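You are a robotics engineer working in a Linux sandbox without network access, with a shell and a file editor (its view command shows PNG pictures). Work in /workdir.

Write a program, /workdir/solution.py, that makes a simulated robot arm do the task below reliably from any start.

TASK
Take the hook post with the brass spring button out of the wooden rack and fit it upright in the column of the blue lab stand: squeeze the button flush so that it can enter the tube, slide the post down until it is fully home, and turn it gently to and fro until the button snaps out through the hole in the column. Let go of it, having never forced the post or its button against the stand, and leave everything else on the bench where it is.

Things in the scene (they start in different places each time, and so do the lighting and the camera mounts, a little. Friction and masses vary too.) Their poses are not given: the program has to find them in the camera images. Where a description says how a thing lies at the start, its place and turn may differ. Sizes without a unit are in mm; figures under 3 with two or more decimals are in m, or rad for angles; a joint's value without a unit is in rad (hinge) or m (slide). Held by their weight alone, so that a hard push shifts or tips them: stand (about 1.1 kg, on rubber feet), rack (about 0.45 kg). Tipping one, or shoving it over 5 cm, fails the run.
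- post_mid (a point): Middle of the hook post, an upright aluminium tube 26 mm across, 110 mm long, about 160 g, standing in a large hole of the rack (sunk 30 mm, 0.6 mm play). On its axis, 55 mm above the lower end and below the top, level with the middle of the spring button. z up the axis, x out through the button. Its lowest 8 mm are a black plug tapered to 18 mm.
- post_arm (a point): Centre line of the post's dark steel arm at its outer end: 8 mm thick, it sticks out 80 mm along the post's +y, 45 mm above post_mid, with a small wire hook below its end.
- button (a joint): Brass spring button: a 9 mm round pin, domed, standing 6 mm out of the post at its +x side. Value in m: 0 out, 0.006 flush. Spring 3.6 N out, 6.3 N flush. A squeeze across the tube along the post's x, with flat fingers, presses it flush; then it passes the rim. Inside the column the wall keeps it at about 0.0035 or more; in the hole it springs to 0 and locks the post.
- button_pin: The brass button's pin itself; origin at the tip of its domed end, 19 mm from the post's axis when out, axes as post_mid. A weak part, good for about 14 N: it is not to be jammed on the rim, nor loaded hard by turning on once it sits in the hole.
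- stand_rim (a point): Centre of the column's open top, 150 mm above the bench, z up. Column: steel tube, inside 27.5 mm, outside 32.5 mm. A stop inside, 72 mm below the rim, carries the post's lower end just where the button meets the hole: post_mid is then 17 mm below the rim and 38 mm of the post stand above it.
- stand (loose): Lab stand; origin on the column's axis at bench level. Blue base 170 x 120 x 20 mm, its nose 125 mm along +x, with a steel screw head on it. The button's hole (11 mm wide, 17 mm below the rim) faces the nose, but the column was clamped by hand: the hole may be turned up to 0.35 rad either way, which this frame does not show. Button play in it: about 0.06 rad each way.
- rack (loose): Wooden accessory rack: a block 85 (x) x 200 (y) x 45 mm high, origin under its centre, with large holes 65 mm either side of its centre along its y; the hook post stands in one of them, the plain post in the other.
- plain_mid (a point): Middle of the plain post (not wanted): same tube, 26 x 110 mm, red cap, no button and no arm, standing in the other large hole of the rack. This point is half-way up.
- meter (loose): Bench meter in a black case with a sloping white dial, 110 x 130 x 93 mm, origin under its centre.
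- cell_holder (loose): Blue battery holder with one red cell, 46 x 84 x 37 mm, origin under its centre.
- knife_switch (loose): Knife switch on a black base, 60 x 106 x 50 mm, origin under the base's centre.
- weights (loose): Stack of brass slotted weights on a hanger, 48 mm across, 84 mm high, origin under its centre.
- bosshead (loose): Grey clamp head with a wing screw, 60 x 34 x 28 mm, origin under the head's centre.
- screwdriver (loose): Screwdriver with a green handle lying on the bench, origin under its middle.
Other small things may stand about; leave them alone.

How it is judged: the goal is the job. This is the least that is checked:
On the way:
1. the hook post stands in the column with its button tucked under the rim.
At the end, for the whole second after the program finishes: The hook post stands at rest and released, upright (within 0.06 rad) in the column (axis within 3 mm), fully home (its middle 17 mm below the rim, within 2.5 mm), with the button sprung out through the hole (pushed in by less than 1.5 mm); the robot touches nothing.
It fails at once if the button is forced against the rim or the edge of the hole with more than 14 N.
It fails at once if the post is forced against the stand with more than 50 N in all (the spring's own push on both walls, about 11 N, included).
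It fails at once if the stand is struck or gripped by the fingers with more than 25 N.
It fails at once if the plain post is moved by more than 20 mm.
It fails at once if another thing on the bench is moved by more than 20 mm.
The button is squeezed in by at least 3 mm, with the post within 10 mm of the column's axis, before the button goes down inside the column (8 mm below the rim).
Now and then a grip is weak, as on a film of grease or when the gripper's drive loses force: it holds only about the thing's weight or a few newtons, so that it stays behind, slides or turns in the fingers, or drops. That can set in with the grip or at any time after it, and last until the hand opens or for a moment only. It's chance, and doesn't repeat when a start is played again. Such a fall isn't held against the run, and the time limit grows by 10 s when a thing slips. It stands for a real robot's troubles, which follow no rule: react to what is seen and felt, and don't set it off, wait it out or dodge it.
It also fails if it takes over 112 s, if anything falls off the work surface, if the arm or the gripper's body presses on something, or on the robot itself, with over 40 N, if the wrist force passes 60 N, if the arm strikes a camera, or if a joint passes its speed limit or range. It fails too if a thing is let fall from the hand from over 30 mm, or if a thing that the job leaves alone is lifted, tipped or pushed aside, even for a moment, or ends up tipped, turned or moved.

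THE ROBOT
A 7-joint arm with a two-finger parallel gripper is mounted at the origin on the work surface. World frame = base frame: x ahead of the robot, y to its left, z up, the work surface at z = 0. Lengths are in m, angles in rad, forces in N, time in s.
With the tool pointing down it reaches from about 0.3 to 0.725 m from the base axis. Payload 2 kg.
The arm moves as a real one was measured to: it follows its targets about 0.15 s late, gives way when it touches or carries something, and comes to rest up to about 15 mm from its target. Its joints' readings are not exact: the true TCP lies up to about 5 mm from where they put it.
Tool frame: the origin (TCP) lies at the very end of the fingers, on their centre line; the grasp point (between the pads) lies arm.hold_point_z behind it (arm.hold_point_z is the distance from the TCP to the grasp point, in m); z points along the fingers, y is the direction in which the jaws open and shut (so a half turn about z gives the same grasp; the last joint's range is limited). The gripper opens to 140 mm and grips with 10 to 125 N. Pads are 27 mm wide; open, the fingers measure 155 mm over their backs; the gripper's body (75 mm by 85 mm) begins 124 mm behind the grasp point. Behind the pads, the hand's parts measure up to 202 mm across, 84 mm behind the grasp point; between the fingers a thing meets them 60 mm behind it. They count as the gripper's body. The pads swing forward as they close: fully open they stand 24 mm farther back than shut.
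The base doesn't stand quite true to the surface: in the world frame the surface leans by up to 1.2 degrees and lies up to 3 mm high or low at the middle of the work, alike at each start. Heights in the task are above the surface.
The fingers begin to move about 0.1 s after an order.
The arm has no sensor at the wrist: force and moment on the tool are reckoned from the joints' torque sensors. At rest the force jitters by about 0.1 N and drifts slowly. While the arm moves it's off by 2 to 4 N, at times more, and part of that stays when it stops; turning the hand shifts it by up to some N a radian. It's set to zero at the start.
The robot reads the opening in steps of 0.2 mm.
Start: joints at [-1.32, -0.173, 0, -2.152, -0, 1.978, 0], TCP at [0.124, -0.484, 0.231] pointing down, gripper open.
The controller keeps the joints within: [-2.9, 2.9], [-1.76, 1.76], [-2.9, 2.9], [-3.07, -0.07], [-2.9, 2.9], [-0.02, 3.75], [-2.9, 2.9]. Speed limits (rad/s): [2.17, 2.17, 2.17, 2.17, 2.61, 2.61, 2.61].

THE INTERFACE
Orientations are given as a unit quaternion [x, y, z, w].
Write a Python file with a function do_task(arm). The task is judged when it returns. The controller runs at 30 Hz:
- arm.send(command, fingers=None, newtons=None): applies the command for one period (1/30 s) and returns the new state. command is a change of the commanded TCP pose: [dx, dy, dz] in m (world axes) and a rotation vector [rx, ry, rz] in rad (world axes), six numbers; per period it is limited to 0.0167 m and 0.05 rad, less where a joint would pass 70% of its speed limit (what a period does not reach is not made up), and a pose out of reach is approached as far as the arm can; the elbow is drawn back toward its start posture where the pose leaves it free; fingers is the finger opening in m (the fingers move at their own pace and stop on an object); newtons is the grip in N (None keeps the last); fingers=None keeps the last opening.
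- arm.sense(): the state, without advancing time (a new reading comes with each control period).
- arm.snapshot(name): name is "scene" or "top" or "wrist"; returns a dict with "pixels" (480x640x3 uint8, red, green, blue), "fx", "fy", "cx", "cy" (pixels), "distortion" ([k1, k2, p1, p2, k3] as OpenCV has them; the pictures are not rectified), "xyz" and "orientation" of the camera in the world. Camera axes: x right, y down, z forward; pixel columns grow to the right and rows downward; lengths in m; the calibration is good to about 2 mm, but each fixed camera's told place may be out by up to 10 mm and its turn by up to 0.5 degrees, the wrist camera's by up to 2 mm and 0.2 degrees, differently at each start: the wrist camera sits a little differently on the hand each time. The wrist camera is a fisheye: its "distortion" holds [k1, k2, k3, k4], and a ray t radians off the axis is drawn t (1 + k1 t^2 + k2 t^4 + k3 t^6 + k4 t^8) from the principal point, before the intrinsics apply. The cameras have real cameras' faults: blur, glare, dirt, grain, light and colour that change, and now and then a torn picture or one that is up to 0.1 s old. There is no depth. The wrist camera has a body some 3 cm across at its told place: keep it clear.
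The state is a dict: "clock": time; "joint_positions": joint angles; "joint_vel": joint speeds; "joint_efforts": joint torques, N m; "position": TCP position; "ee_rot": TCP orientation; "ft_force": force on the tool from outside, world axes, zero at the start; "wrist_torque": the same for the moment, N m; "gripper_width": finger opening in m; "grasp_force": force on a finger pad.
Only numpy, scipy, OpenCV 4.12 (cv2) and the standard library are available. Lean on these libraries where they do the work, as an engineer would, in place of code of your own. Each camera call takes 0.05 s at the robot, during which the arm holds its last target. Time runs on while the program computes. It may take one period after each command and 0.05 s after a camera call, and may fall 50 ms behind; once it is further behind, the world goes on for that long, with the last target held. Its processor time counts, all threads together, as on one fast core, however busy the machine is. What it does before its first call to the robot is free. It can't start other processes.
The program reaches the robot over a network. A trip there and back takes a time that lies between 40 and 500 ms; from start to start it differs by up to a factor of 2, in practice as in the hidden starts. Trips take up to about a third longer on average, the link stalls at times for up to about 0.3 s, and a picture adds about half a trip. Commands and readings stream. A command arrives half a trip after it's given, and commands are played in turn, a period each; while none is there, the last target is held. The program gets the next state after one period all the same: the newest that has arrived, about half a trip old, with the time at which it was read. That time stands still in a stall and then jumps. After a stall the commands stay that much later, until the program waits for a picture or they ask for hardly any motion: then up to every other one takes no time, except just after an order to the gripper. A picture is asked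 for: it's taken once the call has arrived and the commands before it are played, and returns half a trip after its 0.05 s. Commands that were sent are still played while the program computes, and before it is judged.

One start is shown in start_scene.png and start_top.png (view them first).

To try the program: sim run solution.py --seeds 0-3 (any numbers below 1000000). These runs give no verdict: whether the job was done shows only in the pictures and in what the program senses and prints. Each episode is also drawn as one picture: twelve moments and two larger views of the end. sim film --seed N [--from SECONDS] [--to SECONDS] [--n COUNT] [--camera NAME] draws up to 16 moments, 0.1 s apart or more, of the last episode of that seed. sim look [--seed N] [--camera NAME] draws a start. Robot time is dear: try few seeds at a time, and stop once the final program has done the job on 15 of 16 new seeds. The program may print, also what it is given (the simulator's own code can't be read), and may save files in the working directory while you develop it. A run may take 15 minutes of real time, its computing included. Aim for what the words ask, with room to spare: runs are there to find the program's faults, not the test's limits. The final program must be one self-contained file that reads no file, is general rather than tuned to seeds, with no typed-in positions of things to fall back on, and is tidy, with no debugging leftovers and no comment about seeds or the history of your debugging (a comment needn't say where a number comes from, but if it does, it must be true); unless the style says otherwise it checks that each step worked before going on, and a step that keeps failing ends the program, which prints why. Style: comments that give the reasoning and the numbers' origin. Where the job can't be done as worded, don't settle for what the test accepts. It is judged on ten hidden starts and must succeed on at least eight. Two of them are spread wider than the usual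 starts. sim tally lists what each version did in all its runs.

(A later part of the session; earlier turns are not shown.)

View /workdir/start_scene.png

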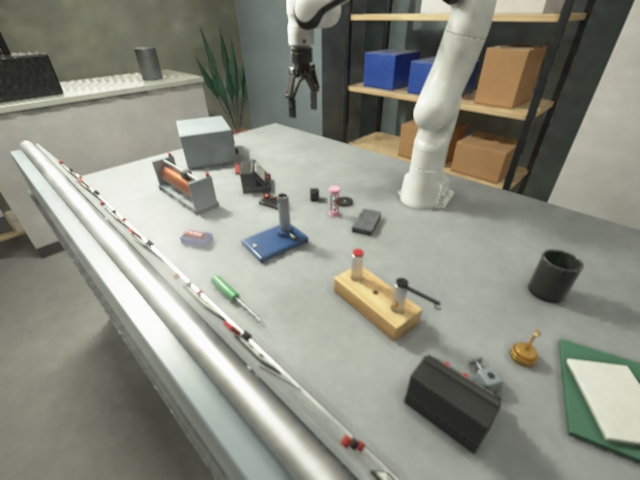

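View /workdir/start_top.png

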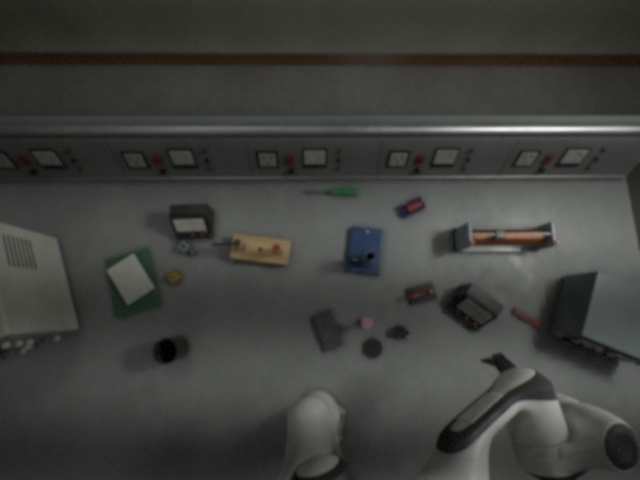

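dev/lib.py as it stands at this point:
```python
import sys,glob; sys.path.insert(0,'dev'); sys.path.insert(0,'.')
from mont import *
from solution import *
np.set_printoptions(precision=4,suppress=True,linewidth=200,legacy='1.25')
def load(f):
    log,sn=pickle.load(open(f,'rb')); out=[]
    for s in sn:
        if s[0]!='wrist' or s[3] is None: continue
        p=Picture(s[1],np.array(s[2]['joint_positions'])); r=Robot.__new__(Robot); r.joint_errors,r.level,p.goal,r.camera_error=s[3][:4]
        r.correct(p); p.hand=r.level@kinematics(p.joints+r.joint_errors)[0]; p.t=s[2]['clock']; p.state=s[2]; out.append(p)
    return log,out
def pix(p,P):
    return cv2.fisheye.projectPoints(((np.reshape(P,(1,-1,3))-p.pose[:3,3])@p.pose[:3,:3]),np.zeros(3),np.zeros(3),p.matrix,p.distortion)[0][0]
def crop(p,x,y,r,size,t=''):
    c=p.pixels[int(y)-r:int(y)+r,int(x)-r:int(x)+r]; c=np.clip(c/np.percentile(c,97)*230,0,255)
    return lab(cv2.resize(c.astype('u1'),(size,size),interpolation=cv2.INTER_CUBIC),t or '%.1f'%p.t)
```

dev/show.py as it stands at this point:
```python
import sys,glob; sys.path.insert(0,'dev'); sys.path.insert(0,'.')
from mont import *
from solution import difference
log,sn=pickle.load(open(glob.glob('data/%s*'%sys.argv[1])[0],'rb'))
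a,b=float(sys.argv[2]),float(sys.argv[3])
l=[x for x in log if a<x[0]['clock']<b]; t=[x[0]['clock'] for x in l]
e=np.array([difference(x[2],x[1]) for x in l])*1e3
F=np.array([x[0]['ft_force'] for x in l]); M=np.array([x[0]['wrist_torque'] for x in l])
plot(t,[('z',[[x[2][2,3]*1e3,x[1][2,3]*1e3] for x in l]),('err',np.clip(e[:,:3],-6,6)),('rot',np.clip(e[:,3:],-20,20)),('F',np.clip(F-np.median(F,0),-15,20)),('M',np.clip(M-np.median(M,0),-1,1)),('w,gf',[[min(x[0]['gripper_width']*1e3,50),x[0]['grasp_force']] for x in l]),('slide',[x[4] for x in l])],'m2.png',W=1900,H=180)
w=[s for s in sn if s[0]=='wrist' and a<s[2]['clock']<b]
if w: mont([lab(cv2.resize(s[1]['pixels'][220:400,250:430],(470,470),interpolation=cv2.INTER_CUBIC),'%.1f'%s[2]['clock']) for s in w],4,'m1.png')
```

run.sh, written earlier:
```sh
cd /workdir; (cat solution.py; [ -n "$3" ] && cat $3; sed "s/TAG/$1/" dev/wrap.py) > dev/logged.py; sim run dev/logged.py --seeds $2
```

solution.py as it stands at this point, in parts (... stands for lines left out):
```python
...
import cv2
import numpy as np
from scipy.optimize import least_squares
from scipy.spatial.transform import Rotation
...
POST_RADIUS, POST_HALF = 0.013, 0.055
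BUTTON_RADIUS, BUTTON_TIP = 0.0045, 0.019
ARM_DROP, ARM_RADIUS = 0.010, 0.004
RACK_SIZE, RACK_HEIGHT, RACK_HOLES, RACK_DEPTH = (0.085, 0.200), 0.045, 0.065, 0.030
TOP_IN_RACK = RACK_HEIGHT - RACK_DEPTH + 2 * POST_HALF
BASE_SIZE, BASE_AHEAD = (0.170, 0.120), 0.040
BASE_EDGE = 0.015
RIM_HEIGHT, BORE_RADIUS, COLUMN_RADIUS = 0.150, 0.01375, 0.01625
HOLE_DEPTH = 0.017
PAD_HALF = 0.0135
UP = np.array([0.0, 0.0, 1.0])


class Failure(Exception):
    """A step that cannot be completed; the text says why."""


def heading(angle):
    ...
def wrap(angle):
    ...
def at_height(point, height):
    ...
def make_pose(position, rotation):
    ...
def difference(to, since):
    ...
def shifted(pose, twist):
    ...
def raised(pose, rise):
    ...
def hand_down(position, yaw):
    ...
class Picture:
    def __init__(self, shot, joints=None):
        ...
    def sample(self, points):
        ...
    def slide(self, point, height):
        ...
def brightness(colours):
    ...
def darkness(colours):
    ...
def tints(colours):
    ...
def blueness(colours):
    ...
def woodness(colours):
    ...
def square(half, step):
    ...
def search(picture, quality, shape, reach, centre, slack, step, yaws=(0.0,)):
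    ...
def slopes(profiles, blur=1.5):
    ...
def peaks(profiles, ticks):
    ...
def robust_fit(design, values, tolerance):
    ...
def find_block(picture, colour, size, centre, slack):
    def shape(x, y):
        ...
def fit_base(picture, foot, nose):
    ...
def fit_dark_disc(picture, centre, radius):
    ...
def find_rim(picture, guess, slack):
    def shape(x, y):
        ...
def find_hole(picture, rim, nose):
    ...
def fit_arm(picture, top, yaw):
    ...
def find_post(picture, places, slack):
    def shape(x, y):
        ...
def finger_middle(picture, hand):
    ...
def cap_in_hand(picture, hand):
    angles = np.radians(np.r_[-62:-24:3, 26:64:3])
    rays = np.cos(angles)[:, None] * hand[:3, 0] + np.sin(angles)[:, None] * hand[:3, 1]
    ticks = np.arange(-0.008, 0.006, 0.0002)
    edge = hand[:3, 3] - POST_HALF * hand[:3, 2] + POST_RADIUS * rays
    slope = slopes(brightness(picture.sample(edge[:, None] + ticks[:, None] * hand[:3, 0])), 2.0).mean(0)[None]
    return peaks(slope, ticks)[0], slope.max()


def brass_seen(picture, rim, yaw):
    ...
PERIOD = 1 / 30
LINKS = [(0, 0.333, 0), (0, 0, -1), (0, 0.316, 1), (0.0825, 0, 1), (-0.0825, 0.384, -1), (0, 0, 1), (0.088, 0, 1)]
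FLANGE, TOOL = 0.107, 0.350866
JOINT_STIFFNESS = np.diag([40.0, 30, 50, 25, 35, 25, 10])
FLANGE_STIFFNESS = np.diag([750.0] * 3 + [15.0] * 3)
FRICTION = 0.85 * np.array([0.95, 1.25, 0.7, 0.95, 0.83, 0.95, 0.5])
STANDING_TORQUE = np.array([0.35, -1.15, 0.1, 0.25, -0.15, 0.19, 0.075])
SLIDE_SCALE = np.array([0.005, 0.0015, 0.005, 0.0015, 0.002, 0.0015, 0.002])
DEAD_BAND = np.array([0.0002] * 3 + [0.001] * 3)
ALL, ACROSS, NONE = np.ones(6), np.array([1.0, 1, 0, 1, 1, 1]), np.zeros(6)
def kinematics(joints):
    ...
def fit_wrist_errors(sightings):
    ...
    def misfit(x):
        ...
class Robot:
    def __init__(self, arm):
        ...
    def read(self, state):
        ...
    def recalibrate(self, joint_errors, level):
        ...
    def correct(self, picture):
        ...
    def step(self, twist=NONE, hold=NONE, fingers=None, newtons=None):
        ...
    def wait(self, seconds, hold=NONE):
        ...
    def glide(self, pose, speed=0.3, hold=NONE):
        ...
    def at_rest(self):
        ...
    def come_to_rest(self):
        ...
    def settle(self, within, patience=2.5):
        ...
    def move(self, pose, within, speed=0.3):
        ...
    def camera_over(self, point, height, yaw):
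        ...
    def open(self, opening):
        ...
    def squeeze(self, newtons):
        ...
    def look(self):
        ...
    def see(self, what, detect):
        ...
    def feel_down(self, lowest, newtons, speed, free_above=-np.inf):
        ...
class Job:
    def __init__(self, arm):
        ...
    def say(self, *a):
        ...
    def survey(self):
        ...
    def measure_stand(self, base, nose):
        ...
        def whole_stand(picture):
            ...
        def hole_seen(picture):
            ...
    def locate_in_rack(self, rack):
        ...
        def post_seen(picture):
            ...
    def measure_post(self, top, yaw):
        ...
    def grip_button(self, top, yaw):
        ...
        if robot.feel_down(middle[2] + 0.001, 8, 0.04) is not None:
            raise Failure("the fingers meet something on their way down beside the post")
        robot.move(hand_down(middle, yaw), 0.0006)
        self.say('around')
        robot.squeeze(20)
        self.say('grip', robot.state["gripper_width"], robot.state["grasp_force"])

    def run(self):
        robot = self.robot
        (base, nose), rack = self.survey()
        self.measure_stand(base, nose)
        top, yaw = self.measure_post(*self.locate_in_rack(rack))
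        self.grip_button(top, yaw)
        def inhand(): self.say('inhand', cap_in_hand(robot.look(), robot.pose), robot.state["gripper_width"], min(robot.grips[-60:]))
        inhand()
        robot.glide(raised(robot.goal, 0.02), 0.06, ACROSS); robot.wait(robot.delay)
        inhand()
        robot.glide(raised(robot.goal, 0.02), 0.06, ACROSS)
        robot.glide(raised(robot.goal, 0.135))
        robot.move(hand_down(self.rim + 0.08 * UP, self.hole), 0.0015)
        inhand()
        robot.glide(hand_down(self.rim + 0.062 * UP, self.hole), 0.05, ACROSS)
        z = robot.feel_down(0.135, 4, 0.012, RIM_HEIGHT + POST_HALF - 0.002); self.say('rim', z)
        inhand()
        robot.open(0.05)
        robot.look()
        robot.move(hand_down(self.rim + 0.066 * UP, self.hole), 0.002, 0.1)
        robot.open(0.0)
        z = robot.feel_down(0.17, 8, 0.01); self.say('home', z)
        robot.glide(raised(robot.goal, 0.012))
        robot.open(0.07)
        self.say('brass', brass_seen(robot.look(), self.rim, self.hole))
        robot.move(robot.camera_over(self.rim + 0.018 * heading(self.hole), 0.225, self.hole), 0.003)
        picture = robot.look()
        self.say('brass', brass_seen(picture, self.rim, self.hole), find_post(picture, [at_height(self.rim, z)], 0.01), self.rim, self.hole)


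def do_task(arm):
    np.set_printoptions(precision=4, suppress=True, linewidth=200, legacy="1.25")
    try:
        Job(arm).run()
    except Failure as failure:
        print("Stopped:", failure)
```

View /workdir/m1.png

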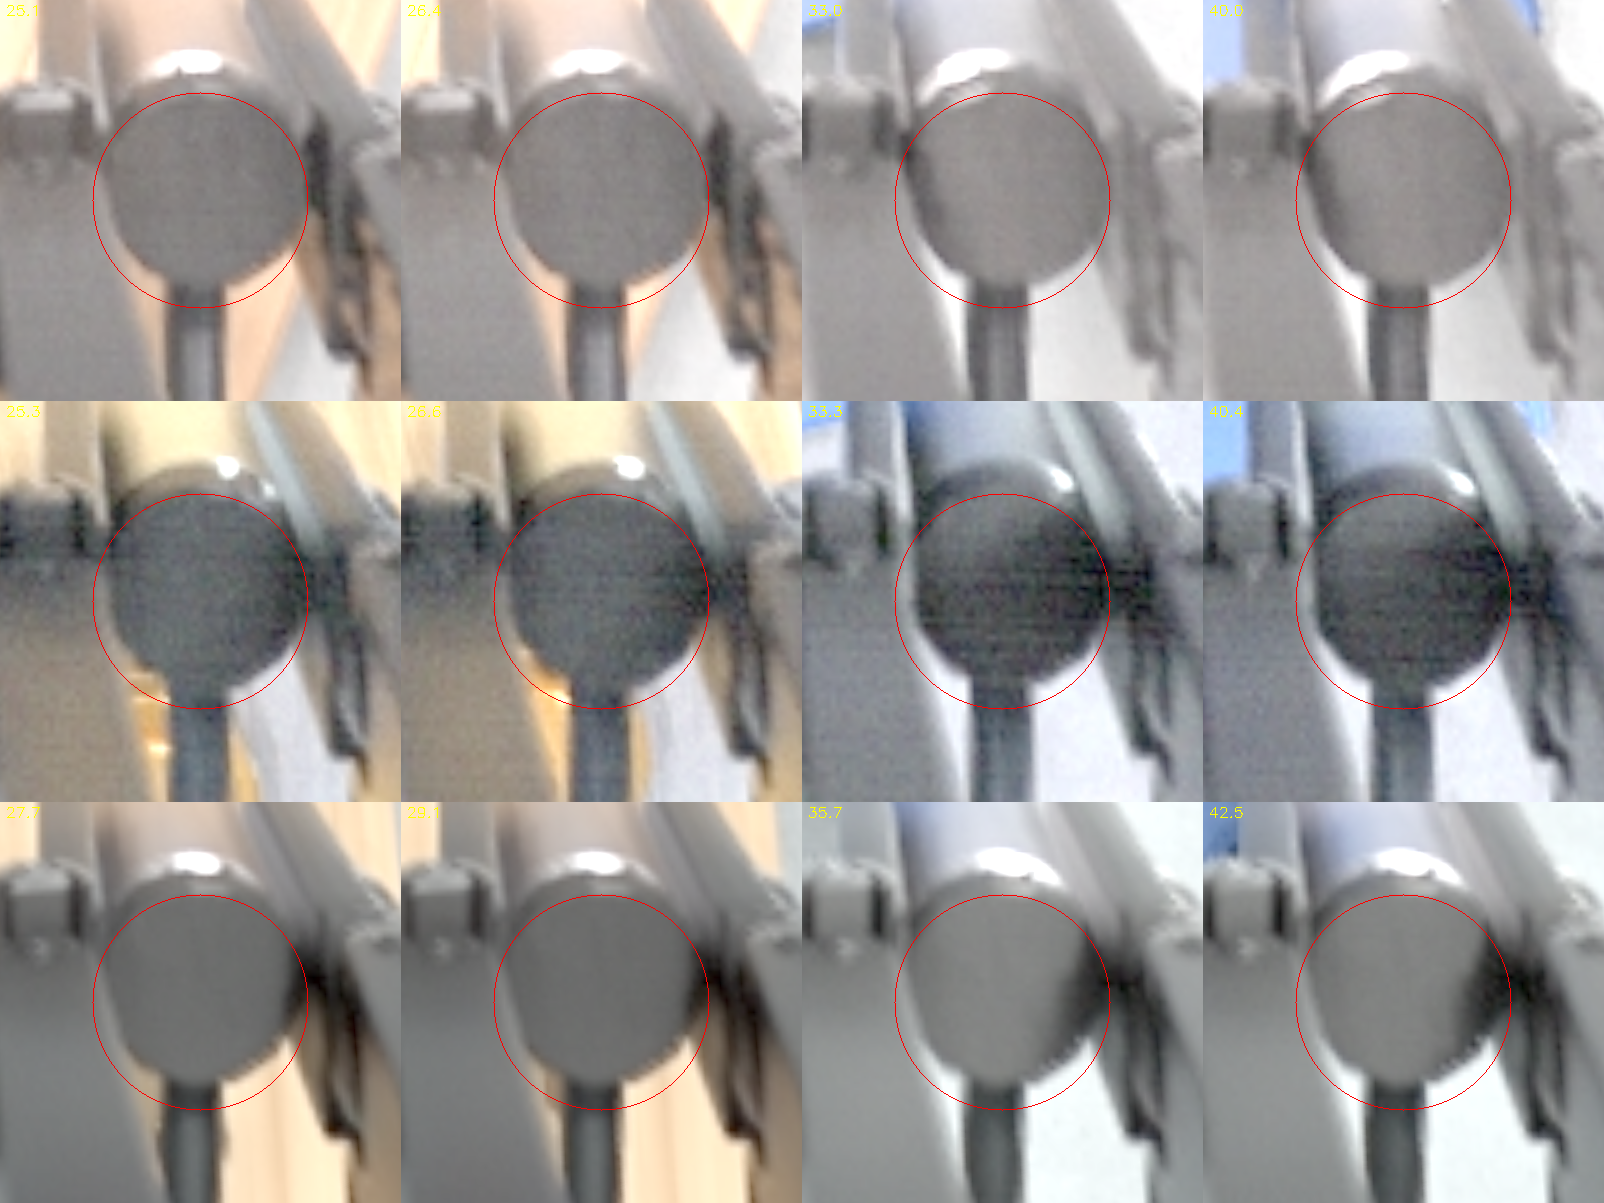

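```bash
cd /workdir; python3 - <<'EOF'
s=open('solution.py').read()
s=s.replace("np.r_[-62:-24:3, 26:64:3]","np.r_[-48:-25:2, 26:49:2]").replace("hand[:3, 2] + POST_RADIUS * rays","hand[:3, 2] + CAP_RADIUS * rays").replace("PAD_HALF = 0.0135","PAD_HALF = 0.0135\nCAP_RADIUS = 0.012")
s=s.replace("    return peaks(slope, ticks)[0], slope.max()","    print('   cap', round(1e3*peaks(slope, ticks)[0],2), slope.max())\n    return peaks(slope, ticks)[0] if slope.max() > 0.012 else np.nan")
a=s.index("    def run(self)"); b=s.index("def do_task")
s=s[:a]+'''    def grip_firm(self):
        state = self.robot.state
        return abs(state["gripper_width"] - 2 * POST_RADIUS) < 0.0012 and state["grasp_force"] > 12

    def take_from_rack(self, top, yaw):
        robot = self.robot
        for _ in range(4):
            top, yaw = self.measure_post(top, yaw)
            self.grip_button(top, yaw)
            seat = robot.goal.copy()
            self.cap = cap_in_hand(robot.look(), robot.pose)
            if self.grip_firm():
                robot.glide(raised(seat, 0.018), 0.06, ACROSS)
                robot.come_to_rest()
                if abs(cap_in_hand(robot.look(), robot.pose) - self.cap) < 0.0008 and self.grip_firm():
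                    return
                robot.feel_down(seat[2, 3], 4, 0.02)
            print("The grip did not hold; taking the post again.", robot.state["gripper_width"], robot.state["grasp_force"])
            robot.open(0.056)
            robot.glide(hand_down(top + 0.03 * UP, yaw), 0.1, ACROSS)
        raise Failure("the post keeps slipping in the fingers")

    def carry_to_column(self):
        robot = self.robot
        robot.glide(raised(robot.goal, 0.022), 0.06, ACROSS)
        robot.glide(raised(robot.goal, RIM_HEIGHT + 0.095 - robot.goal[2, 3]))
        robot.move(hand_down(self.rim + 0.095 * UP, self.hole), 0.004)
        cap = cap_in_hand(robot.look(), robot.pose)
        self.say('hover', robot.state["gripper_width"], min(robot.grips[-150:]))
        if not abs(cap - self.cap) < 0.001 or not self.grip_firm():
            print('SLIPPED'); robot.wait(1); robot.look(); robot.arm.snapshot('scene')
            raise Failure('slip')
        robot.glide(hand_down(self.rim + 0.064 * UP, self.hole), 0.05, ACROSS)

    def tuck(self):
        robot = self.robot
        height = robot.feel_down(RIM_HEIGHT - 0.008, 3.5, 0.012, RIM_HEIGHT + POST_HALF - 0.002)
        self.say('rim', height, min(robot.grips[-150:]))
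        if height is None:
            raise Failure("the fingers do not meet the rim")
        if height > RIM_HEIGHT + 0.03:
            raise Failure("the post does not enter the column")
        if height < RIM_HEIGHT + 0.004:
            self.rim[2] = min(height, RIM_HEIGHT + 0.0025)
        robot.open(0.05)

    def push_home(self):
        robot = self.robot
        home = self.rim[2] - HOLE_DEPTH + POST_HALF
        robot.move(hand_down(self.rim + 0.072 * UP, self.hole), 0.003, 0.1)
        robot.open(0.0)
        height = robot.feel_down(home - 0.01, 2.5, 0.012)
        self.say('first', height, home)
        if height is None:
            raise Failure("the post is not in the column")
        if home + 0.001 < height < self.rim[2] + POST_HALF + 0.0025:
            height = robot.feel_down(home - 0.01, 6, 0.007)
            self.say('second', height)
        robot.glide(raised(robot.goal, 0.014))
        return height

    def snapped(self):
        robot = self.robot
        robot.open(0.07)
        robot.come_to_rest()
        picture = robot.look()
        brass = brass_seen(picture, self.rim, self.hole)
        self.say('brass', brass, fit_arm(picture, self.rim + 0.038 * UP, self.hole), self.hole)
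        return brass > 0.12

    def run(self):
        (base, nose), rack = self.survey()
        self.measure_stand(base, nose)
        self.take_from_rack(*self.locate_in_rack(rack))
        self.carry_to_column()
        self.tuck()
        height = self.push_home()
        print(self.snapped())


'''+s[b:]
open('solution.py','w').write(s)
EOF
time bash dev/run.sh f 5-12 | grep -v "lean\|drawn\|around" | sed 's/| err.*//'
```

```text
seed 5: ran (55.31 s, 0.33 s of it while the program computed)
  peaks (forces smoothed over 0.04 s; joint_speed as a share of its limit): {'wrist_N': 6.83, 'joint_speed': 0.31}
  printed:
    10.6 cal [ 0.4908 -0.2208  0.1516] [ 0.      0.      0.      0.      0.0161 -0.0003  0.0089] -0.002267805866897096 -0.10471975511965992 
    10.6 hole 0.15001143389286867 
    12.3 hole2 0.18907577031197423 
    19.4 post [0.5181 0.1776 0.125 ] 0.3548533561561684 
    23.6 touch 0.12725012076329262 
    29.5 grip 0.025374999999999998 19.342390365368658 
       cap -2.13 0.15869372
       cap -2.16 0.15580179
       cap -2.09 0.1536207
    38.2 hover 0.025374999999999998 19.375843794979133 
    45.1 rim 0.15224210345666772 19.389975115312765 
    51.9 first 0.19029439629979727 0.1902421034566677 
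    53.9 brass 0.2231455 0.10754723639471706 0.18907577031197423 
    True
    saved rf_7065
seed 6: ran (53.62 s, 0.36 s of it while the program computed)
  peaks (forces smoothed over 0.04 s; joint_speed as a share of its limit): {'wrist_N': 7.0, 'joint_speed': 0.34}
  printed:
    10.9 cal [0.5223 0.16   0.1512] [ 0.      0.      0.      0.      0.0141 -0.0034  0.0137] -0.0017229631058871642 0.2094395102393194 
    10.9 hole 0.3856936402451569 
    12.5 hole2 0.4196620107274825 
    18.4 post [ 0.6123 -0.0538  0.125 ] -0.03753855360802117 
    22.4 touch 0.12409252473486529 
    28.9 grip 0.025374999999999998 19.287248619142474 
       cap -0.26 0.06980785
       cap -0.17 0.07821458
       cap -0.2 0.07774136
    36.8 hover 0.025374999999999998 19.23020647858351 
    43.6 rim 0.14990413660758456 19.26494971243841 
    50.1 first 0.18802073191045324 0.18790413660758454 
    52.1 brass 0.39812806 0.4232612412942053 0.4196620107274825 
    True
    saved rf_2677
seed 7: ran (50.38 s, 0.32 s of it while the program computed)
  peaks (forces smoothed over 0.04 s; joint_speed as a share of its limit): {'wrist_N': 6.9, 'joint_speed': 0.39}
  printed:
    9.8 cal [ 0.5258 -0.1248  0.1525] [0.     0.     0.     0.     0.0134 0.002  0.0156] -0.0009718689536675701 -0.20943951023931984 
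    9.8 hole -0.22500316990728772 
    11.0 hole2 -0.23393292768116392 
    17.6 post [0.5764 0.1702 0.125 ] -0.13749694020755118 
    21.2 touch 0.12580894297269976 
    26.8 grip 0.025374999999999998 19.318254367057648 
       cap -1.16 0.07952998
       cap -1.21 0.06859877
       cap -1.15 0.09667186
    34.0 hover 0.025374999999999998 19.277421415704055 
    40.8 rim 0.15043143852712706 19.30709631769787 
    47.2 first 0.1885392669469316 0.18843143852712707 
    49.0 brass 0.4234826 -0.29845316885055473 -0.23393292768116392 
    True
    saved rf_6021
seed 8: ran (54.96 s, 0.32 s of it while the program computed)
  peaks (forces smoothed over 0.04 s; joint_speed as a share of its limit): {'wrist_N': 5.82, 'joint_speed': 0.33}
  printed:
    11.2 cal [0.472  0.1701 0.1524] [0.     0.     0.     0.     0.0142 0.0011 0.0123] -0.000613508149050165 0.2094395102393194 
    11.2 hole 0.2356795535814338 
    12.6 hole2 0.2341643677484565 
    18.2 post [ 0.5506 -0.2194  0.125 ] -0.152704681248732 
    22.2 touch 0.12433234137980476 
    28.2 grip 0.025374999999999998 19.29405774651684 
       cap -0.93 0.08983403
       cap -1.08 0.07014472
       cap -0.96 0.092279196
    37.4 hover 0.025374999999999998 19.254610202942573 
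    44.5 rim 0.15001514605166125 19.26466438681107 
    51.5 first 0.18813552175822776 0.18801514605166125 
    53.5 brass 0.39231893 0.18772971812512962 0.2341643677484565 
    True
    saved rf_4609
seed 9: ran (51.14 s, 0.29 s of it while the program computed)
  peaks (forces smoothed over 0.04 s; joint_speed as a share of its limit): {'wrist_N': 5.17, 'joint_speed': 0.36}
  printed:
    10.4 cal [ 0.5651 -0.192   0.1516] [ 0.      0.      0.      0.      0.0186 -0.0003  0.0098] -0.0019634234011173144 -0.3141592653589793 
    10.4 hole -0.14150460799508666 
    11.8 hole2 -0.13550005023651696 
    17.6 post [ 0.6275 -0.0132  0.125 ] 0.7160399968137745 
    22.1 touch 0.1255315823098673 
    27.8 grip 0.025374999999999998 19.30603898460447 
       cap -1.02 0.104658455
       cap -0.94 0.10339102
       cap -0.82 0.06989401
    35.1 hover 0.025374999999999998 19.321602611899777 
    41.9 rim 0.1508201118540522 19.331697817139002 
    47.9 first 0.1888998539348822 0.18882011185405218 
    49.7 brass 0.12251534 -0.1780844256661279 -0.13550005023651696 
    True
    saved rf_4799
seed 10: ran (52.61 s, 0.25 s of it while the program computed)
  peaks (forces smoothed over 0.04 s; joint_speed as a share of its limit): {'wrist_N': 8.77, 'joint_speed': 0.33}
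  printed:
    10.6 cal [ 0.4481 -0.226   0.1524] [ 0.      0.      0.      0.      0.0167 -0.0007  0.0095] 0.00036061184853316587 -0.10471975511965992 
    10.6 hole -0.02227296046075965 
    12.0 hole2 -0.002775615817882054 
    18.1 post [0.5823 0.0044 0.125 ] 0.4032323923948499 
    21.6 touch 0.12710828103145913 
    28.0 grip 0.025374999999999998 19.3265798700493 
       cap -2.29 0.08871284
       cap -2.29 0.09944159
       cap -2.17 0.08661694
    35.9 hover 0.025374999999999998 19.302618536444456 
    42.9 rim 0.15228112523491874 19.29635953700732 
    49.1 first 0.1904867638216093 0.19028112523491875 
    51.2 brass 0.4029754 -0.05200165891164171 -0.002775615817882054 
    True
    saved rf_1393
seed 11: ran (50.79 s, 0.3 s of it while the program computed)
  peaks (forces smoothed over 0.04 s; joint_speed as a share of its limit): {'wrist_N': 5.18, 'joint_speed': 0.31}
  printed:
    10.1 cal [ 0.4211 -0.2273  0.1533] [0.     0.     0.     0.     0.0166 0.0017 0.0079] -0.0015459734294563428 -0.10471975511965992 
    10.1 hole -0.31966819292960336 
    11.8 hole2 -0.32736517555175 
    17.7 post [0.4922 0.148  0.125 ] -0.3537328287075974 
    21.2 touch 0.12815731748760487 
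    26.9 grip 0.025374999999999998 19.3963664761025 
       cap -2.28 0.0608155
       cap -2.3 0.06337487
       cap -2.41 0.077925004
    34.8 hover 0.025374999999999998 19.357809456841295 
    41.5 rim 0.15212292433058683 19.35732891755997 
    47.5 first 0.19026357089582444 0.1901229243305868 
    49.4 brass 0.24699017 -0.3512277434854735 -0.32736517555175 
    True
    saved rf_7471
seed 12: ran (53.71 s, 0.31 s of it while the program computed)
  peaks (forces smoothed over 0.04 s; joint_speed as a share of its limit): {'wrist_N': 6.07, 'joint_speed': 0.39}
  printed:
    10.3 cal [ 0.5425 -0.1146  0.1521] [ 0.      0.      0.      0.      0.0148 -0.0031  0.0121] -0.0010572247076779495 -0.20943951023931984 
    10.3 hole -0.012525264157012866 
    11.9 hole2 0.0035825143921814845 
    18.3 post [0.5834 0.2135 0.125 ] -0.11884275111222938 
    22.2 touch 0.12498685866252951 
    27.4 grip 0.025374999999999998 19.349014197606778 
       cap -0.8 0.119639754
       cap -0.79 0.09783568
       cap -0.98 0.13582255
    36.1 hover 0.025374999999999998 19.32720414518542 
    43.3 rim 0.150044333385215 19.303828147208435 
    50.3 first 0.1881700229416907 0.18804433338521498 
    52.3 brass 0.383236 -0.004589651488462967 0.0035825143921814845 
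    True
    saved rf_9904
8 run

real	1m52.038s
user	0m0.032s
sys	0m0.005s
```

```bash
cd /workdir; python3 - <<'EOF'
import sys; sys.path.insert(0,'dev')
from lib import *
ims=[]
for f in sorted(glob.glob('data/rf*')):
    log,P=load(f); p=P[-1]; rim=at_height(p.goal[:3,3],.15)
    x,y=pix(p,rim)[0]; ims.append(crop(p,x,y,35,470,f[-8:]))
mont(ims,4,'m1.png')
EOF
```

View /workdir/m1.png

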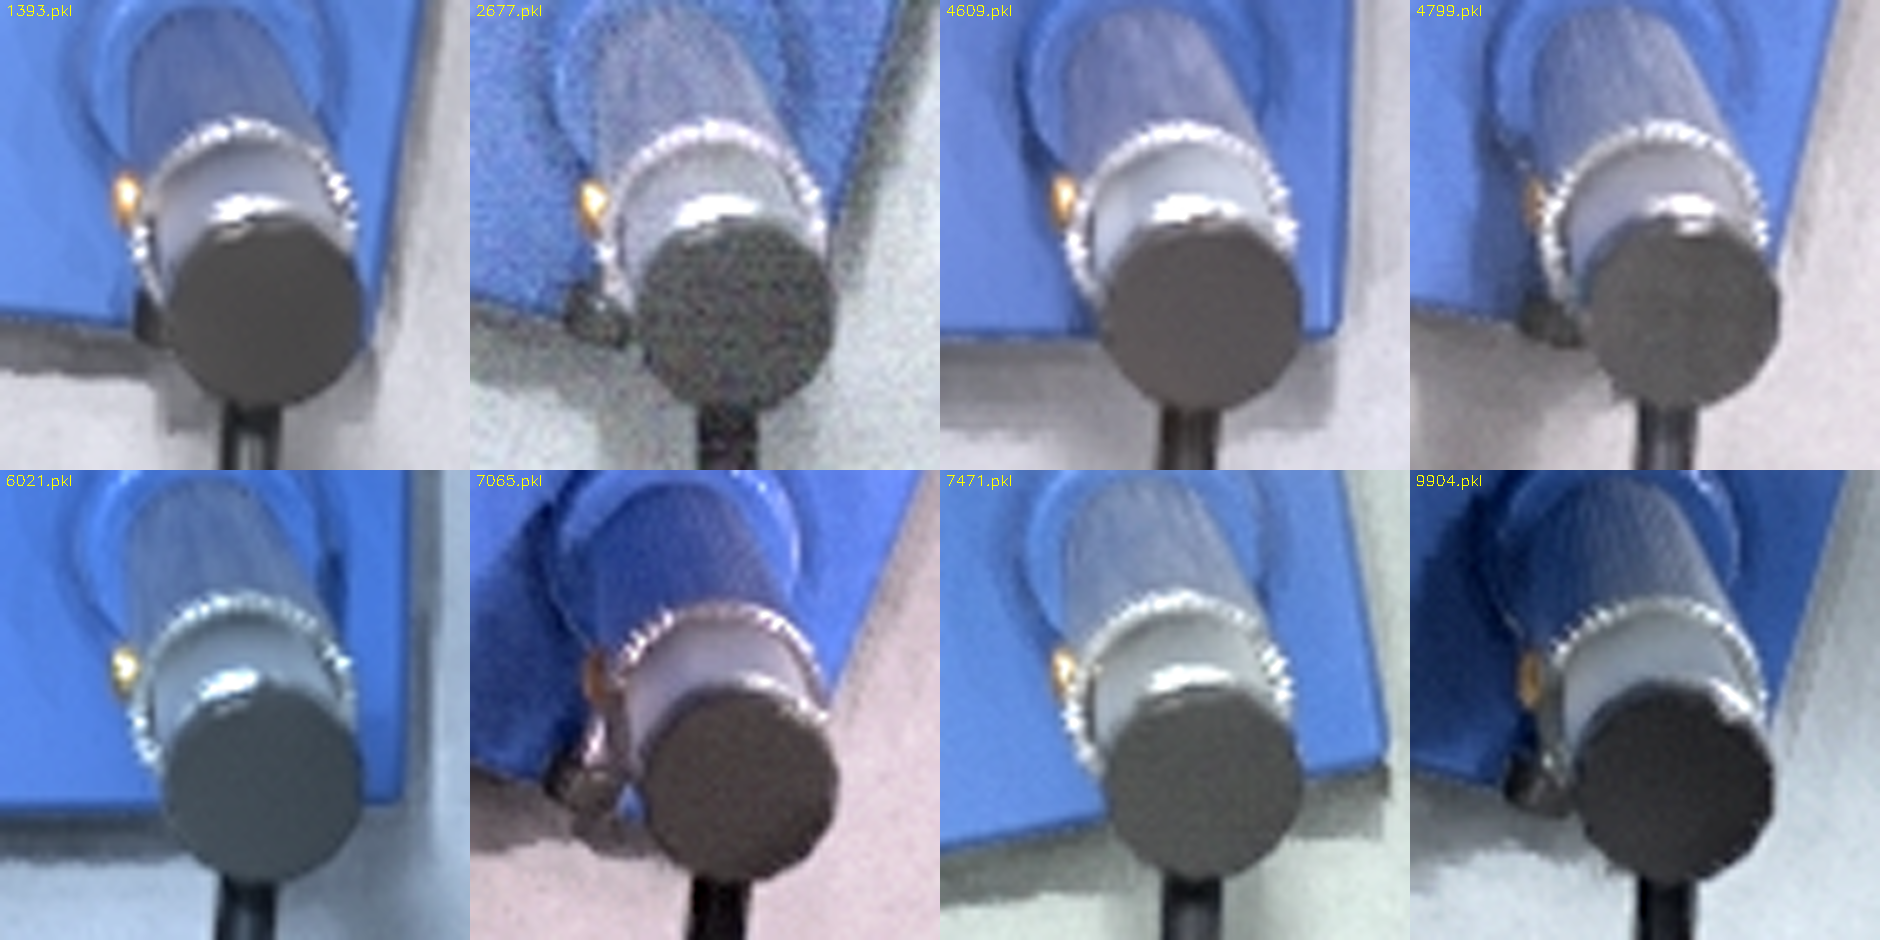

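```bash
cd /workdir; cat > dev/held.py <<'EOF'

def run(self):
    r=self.robot
    (base, nose), rack = self.survey()
    self.measure_stand(base, nose)
    top,yaw=self.measure_post(*self.locate_in_rack(rack))
    r.glide(hand_down(top+.01*UP,yaw))
    rng=np.random.default_rng(int(abs(top[0])*1e5)); out=[]
    for s,th in [(.006,.03),(.015,.15),(.028,.32),(.010,.5),(.02,-.15),(.04,.05)]:
        s+=rng.uniform(-.002,.002); th+=rng.uniform(-.04,.04)
        r.open(.056)
        H=hand_down(top-(POST_HALF-s)*UP,yaw); H=shifted(H,np.r_[0,0,0,th*heading(yaw)]); H[:3,3]+=H[:3,0]*(rng.uniform(-.003,.003)+.01*np.tan(th))*-1*0+0
        c=top-(POST_HALF-s-.008)*UP; H[:3,3]=c+.008*H[:3,2]+rng.uniform(-.002,.002)*H[:3,0]
        r.glide(raised(H,.06-s)); r.move(H,.0012,.08); r.squeeze(20)
        tip=(top-.11*UP-r.pose[:3,3])@r.pose[:3,:3]; u=UP@r.pose[:3,:3]; print('TRUTH',tip[0],tip[2],np.arctan2(u[0],-u[2]))
        r.glide(raised(H,.04),.1,ACROSS); r.glide(raised(H,.245-H[2,3]),.4)
        r.glide(hand_down(self.rim+.095*UP,self.hole),.4); r.come_to_rest(); r.look()
        r.glide(raised(H,.245-H[2,3]),.4); r.move(raised(H,.04),.0015,.4); r.glide(H,.06,ACROSS); r.wait(.4); r.open(.056); r.glide(raised(H,.065-s),.2)
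Job.run=run
EOF
sed -i 's/for s,th in \(.*\):/for s,th in [\1[i] for i in ((0,2,3,4,5) if top[1]>0 else (1,2,3,4,5))]:/' dev/held.py
bash dev/run.sh h 13 dev/held.py > dev/h13.txt; bash dev/run.sh i 8 dev/held.py > dev/i8.txt; grep -h "seed\|peaks\|TRUTH\|Stop\|saved" dev/h13.txt dev/i8.txt
python3 - <<'EOF'
import sys; sys.path.insert(0,'dev')
from lib import *
ims=[]
for f in sorted(glob.glob('data/r[hi]*')):
    log,P=load(f)
    for p in P[6:]: ims.append(crop(p,345,305,80,380))
mont(ims,5,'m1.png')
EOF
```

View /workdir/m1.png

```text
seed 13: stopped at 112.01 s: out of time (112.01 s, 0.33 s of it while the program computed)
  peaks (forces smoothed over 0.04 s; joint_speed as a share of its limit): {'wrist_N': 6.41, 'joint_speed': 0.54}
    TRUTH -0.004062501916382233 0.05967186719377767 0.05478129458093384
    TRUTH -0.029530813644586294 0.07712851687883682 0.3351926420393046
    TRUTH -0.03693931165712427 0.055914140560239745 0.5302454184310016
    TRUTH 0.018936383498461003 0.07592276005794336 -0.18665616698929546
    TRUTH -0.007487930837964283 0.09619405664050591 0.07849071765737327
    saved rh_5046
seed 13 drawn, picture: /workdir/pics/film_17_13.png
seed 8: ran (117.86 s, 0.33 s of it while the program computed)
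  peaks (forces smoothed over 0.04 s; joint_speed as a share of its limit): {'wrist_N': 15.84, 'joint_speed': 0.48}
    TRUTH -0.013301377994981036 0.07019119488407166 0.15859183285953796
    TRUTH -0.028423221759056563 0.07772303061474141 0.3240060128955378
    TRUTH -0.03272727029718734 0.05742977889055675 0.4767150053520074
    TRUTH 0.009451067023411691 0.07654008203229203 -0.1307937768673973
    TRUTH -0.0026234155719977756 0.0941250817464086 0.02527836182641887
    saved ri_4609
seed 8 drawn, picture: /workdir/pics/film_18_8.png
```

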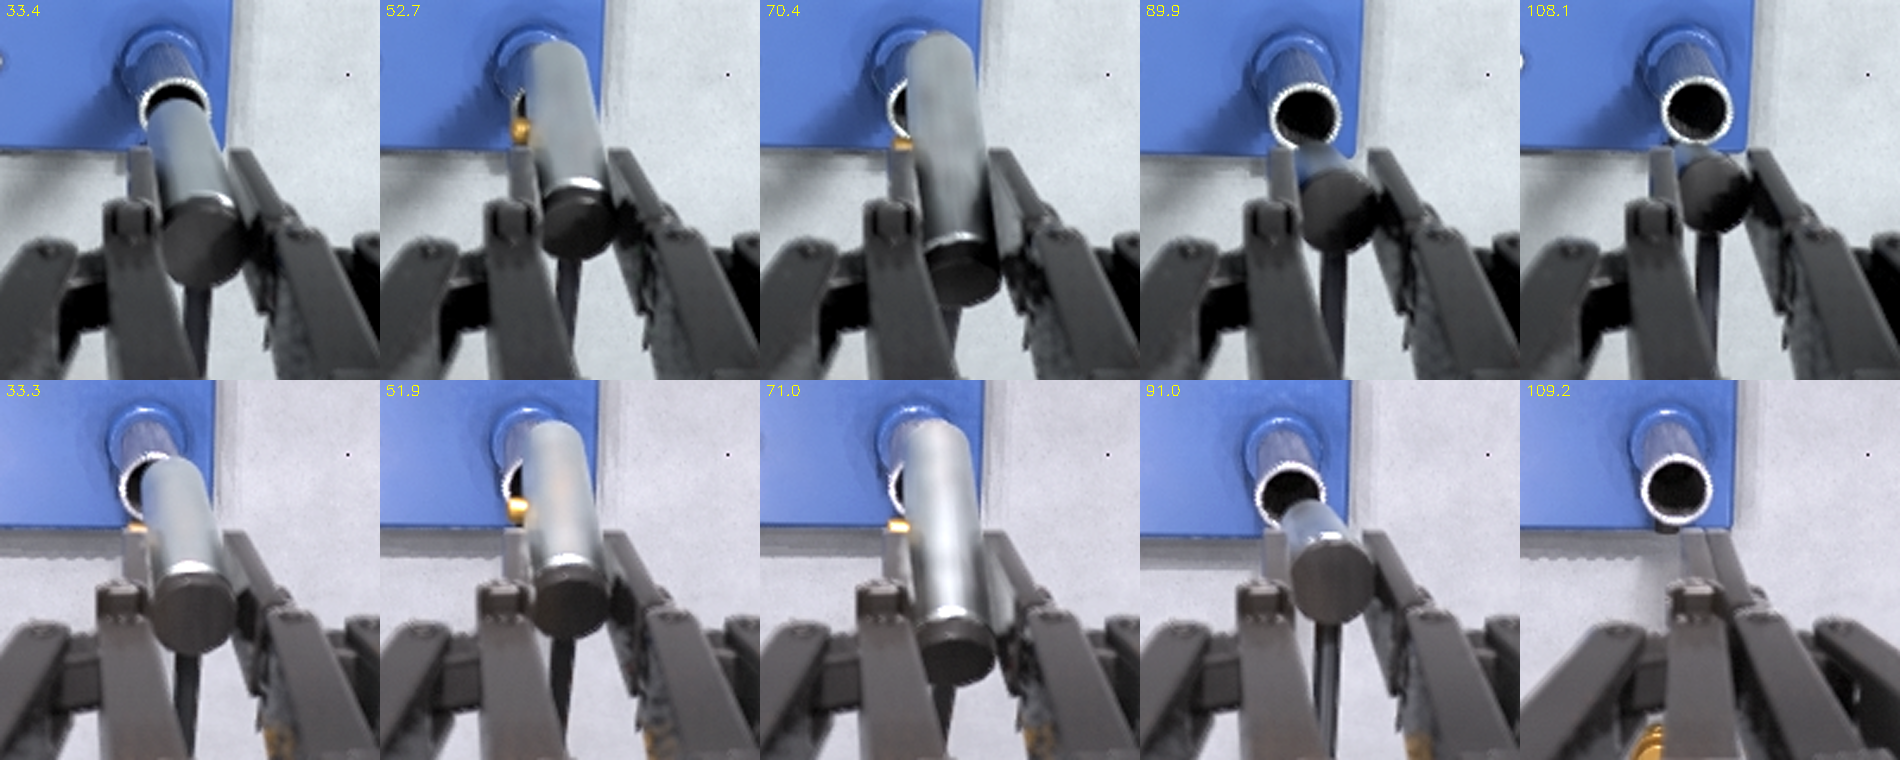

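```bash
cd /workdir; python3 dev/show.py ri_ 80 120; sim film --seed 8 --from 101 --to 108.5 --n 16 --camera scene
```

View /workdir/m2.png

View /workdir/pics/film_18_8.png

```text
picture: /workdir/pics/part_1_8.png
```

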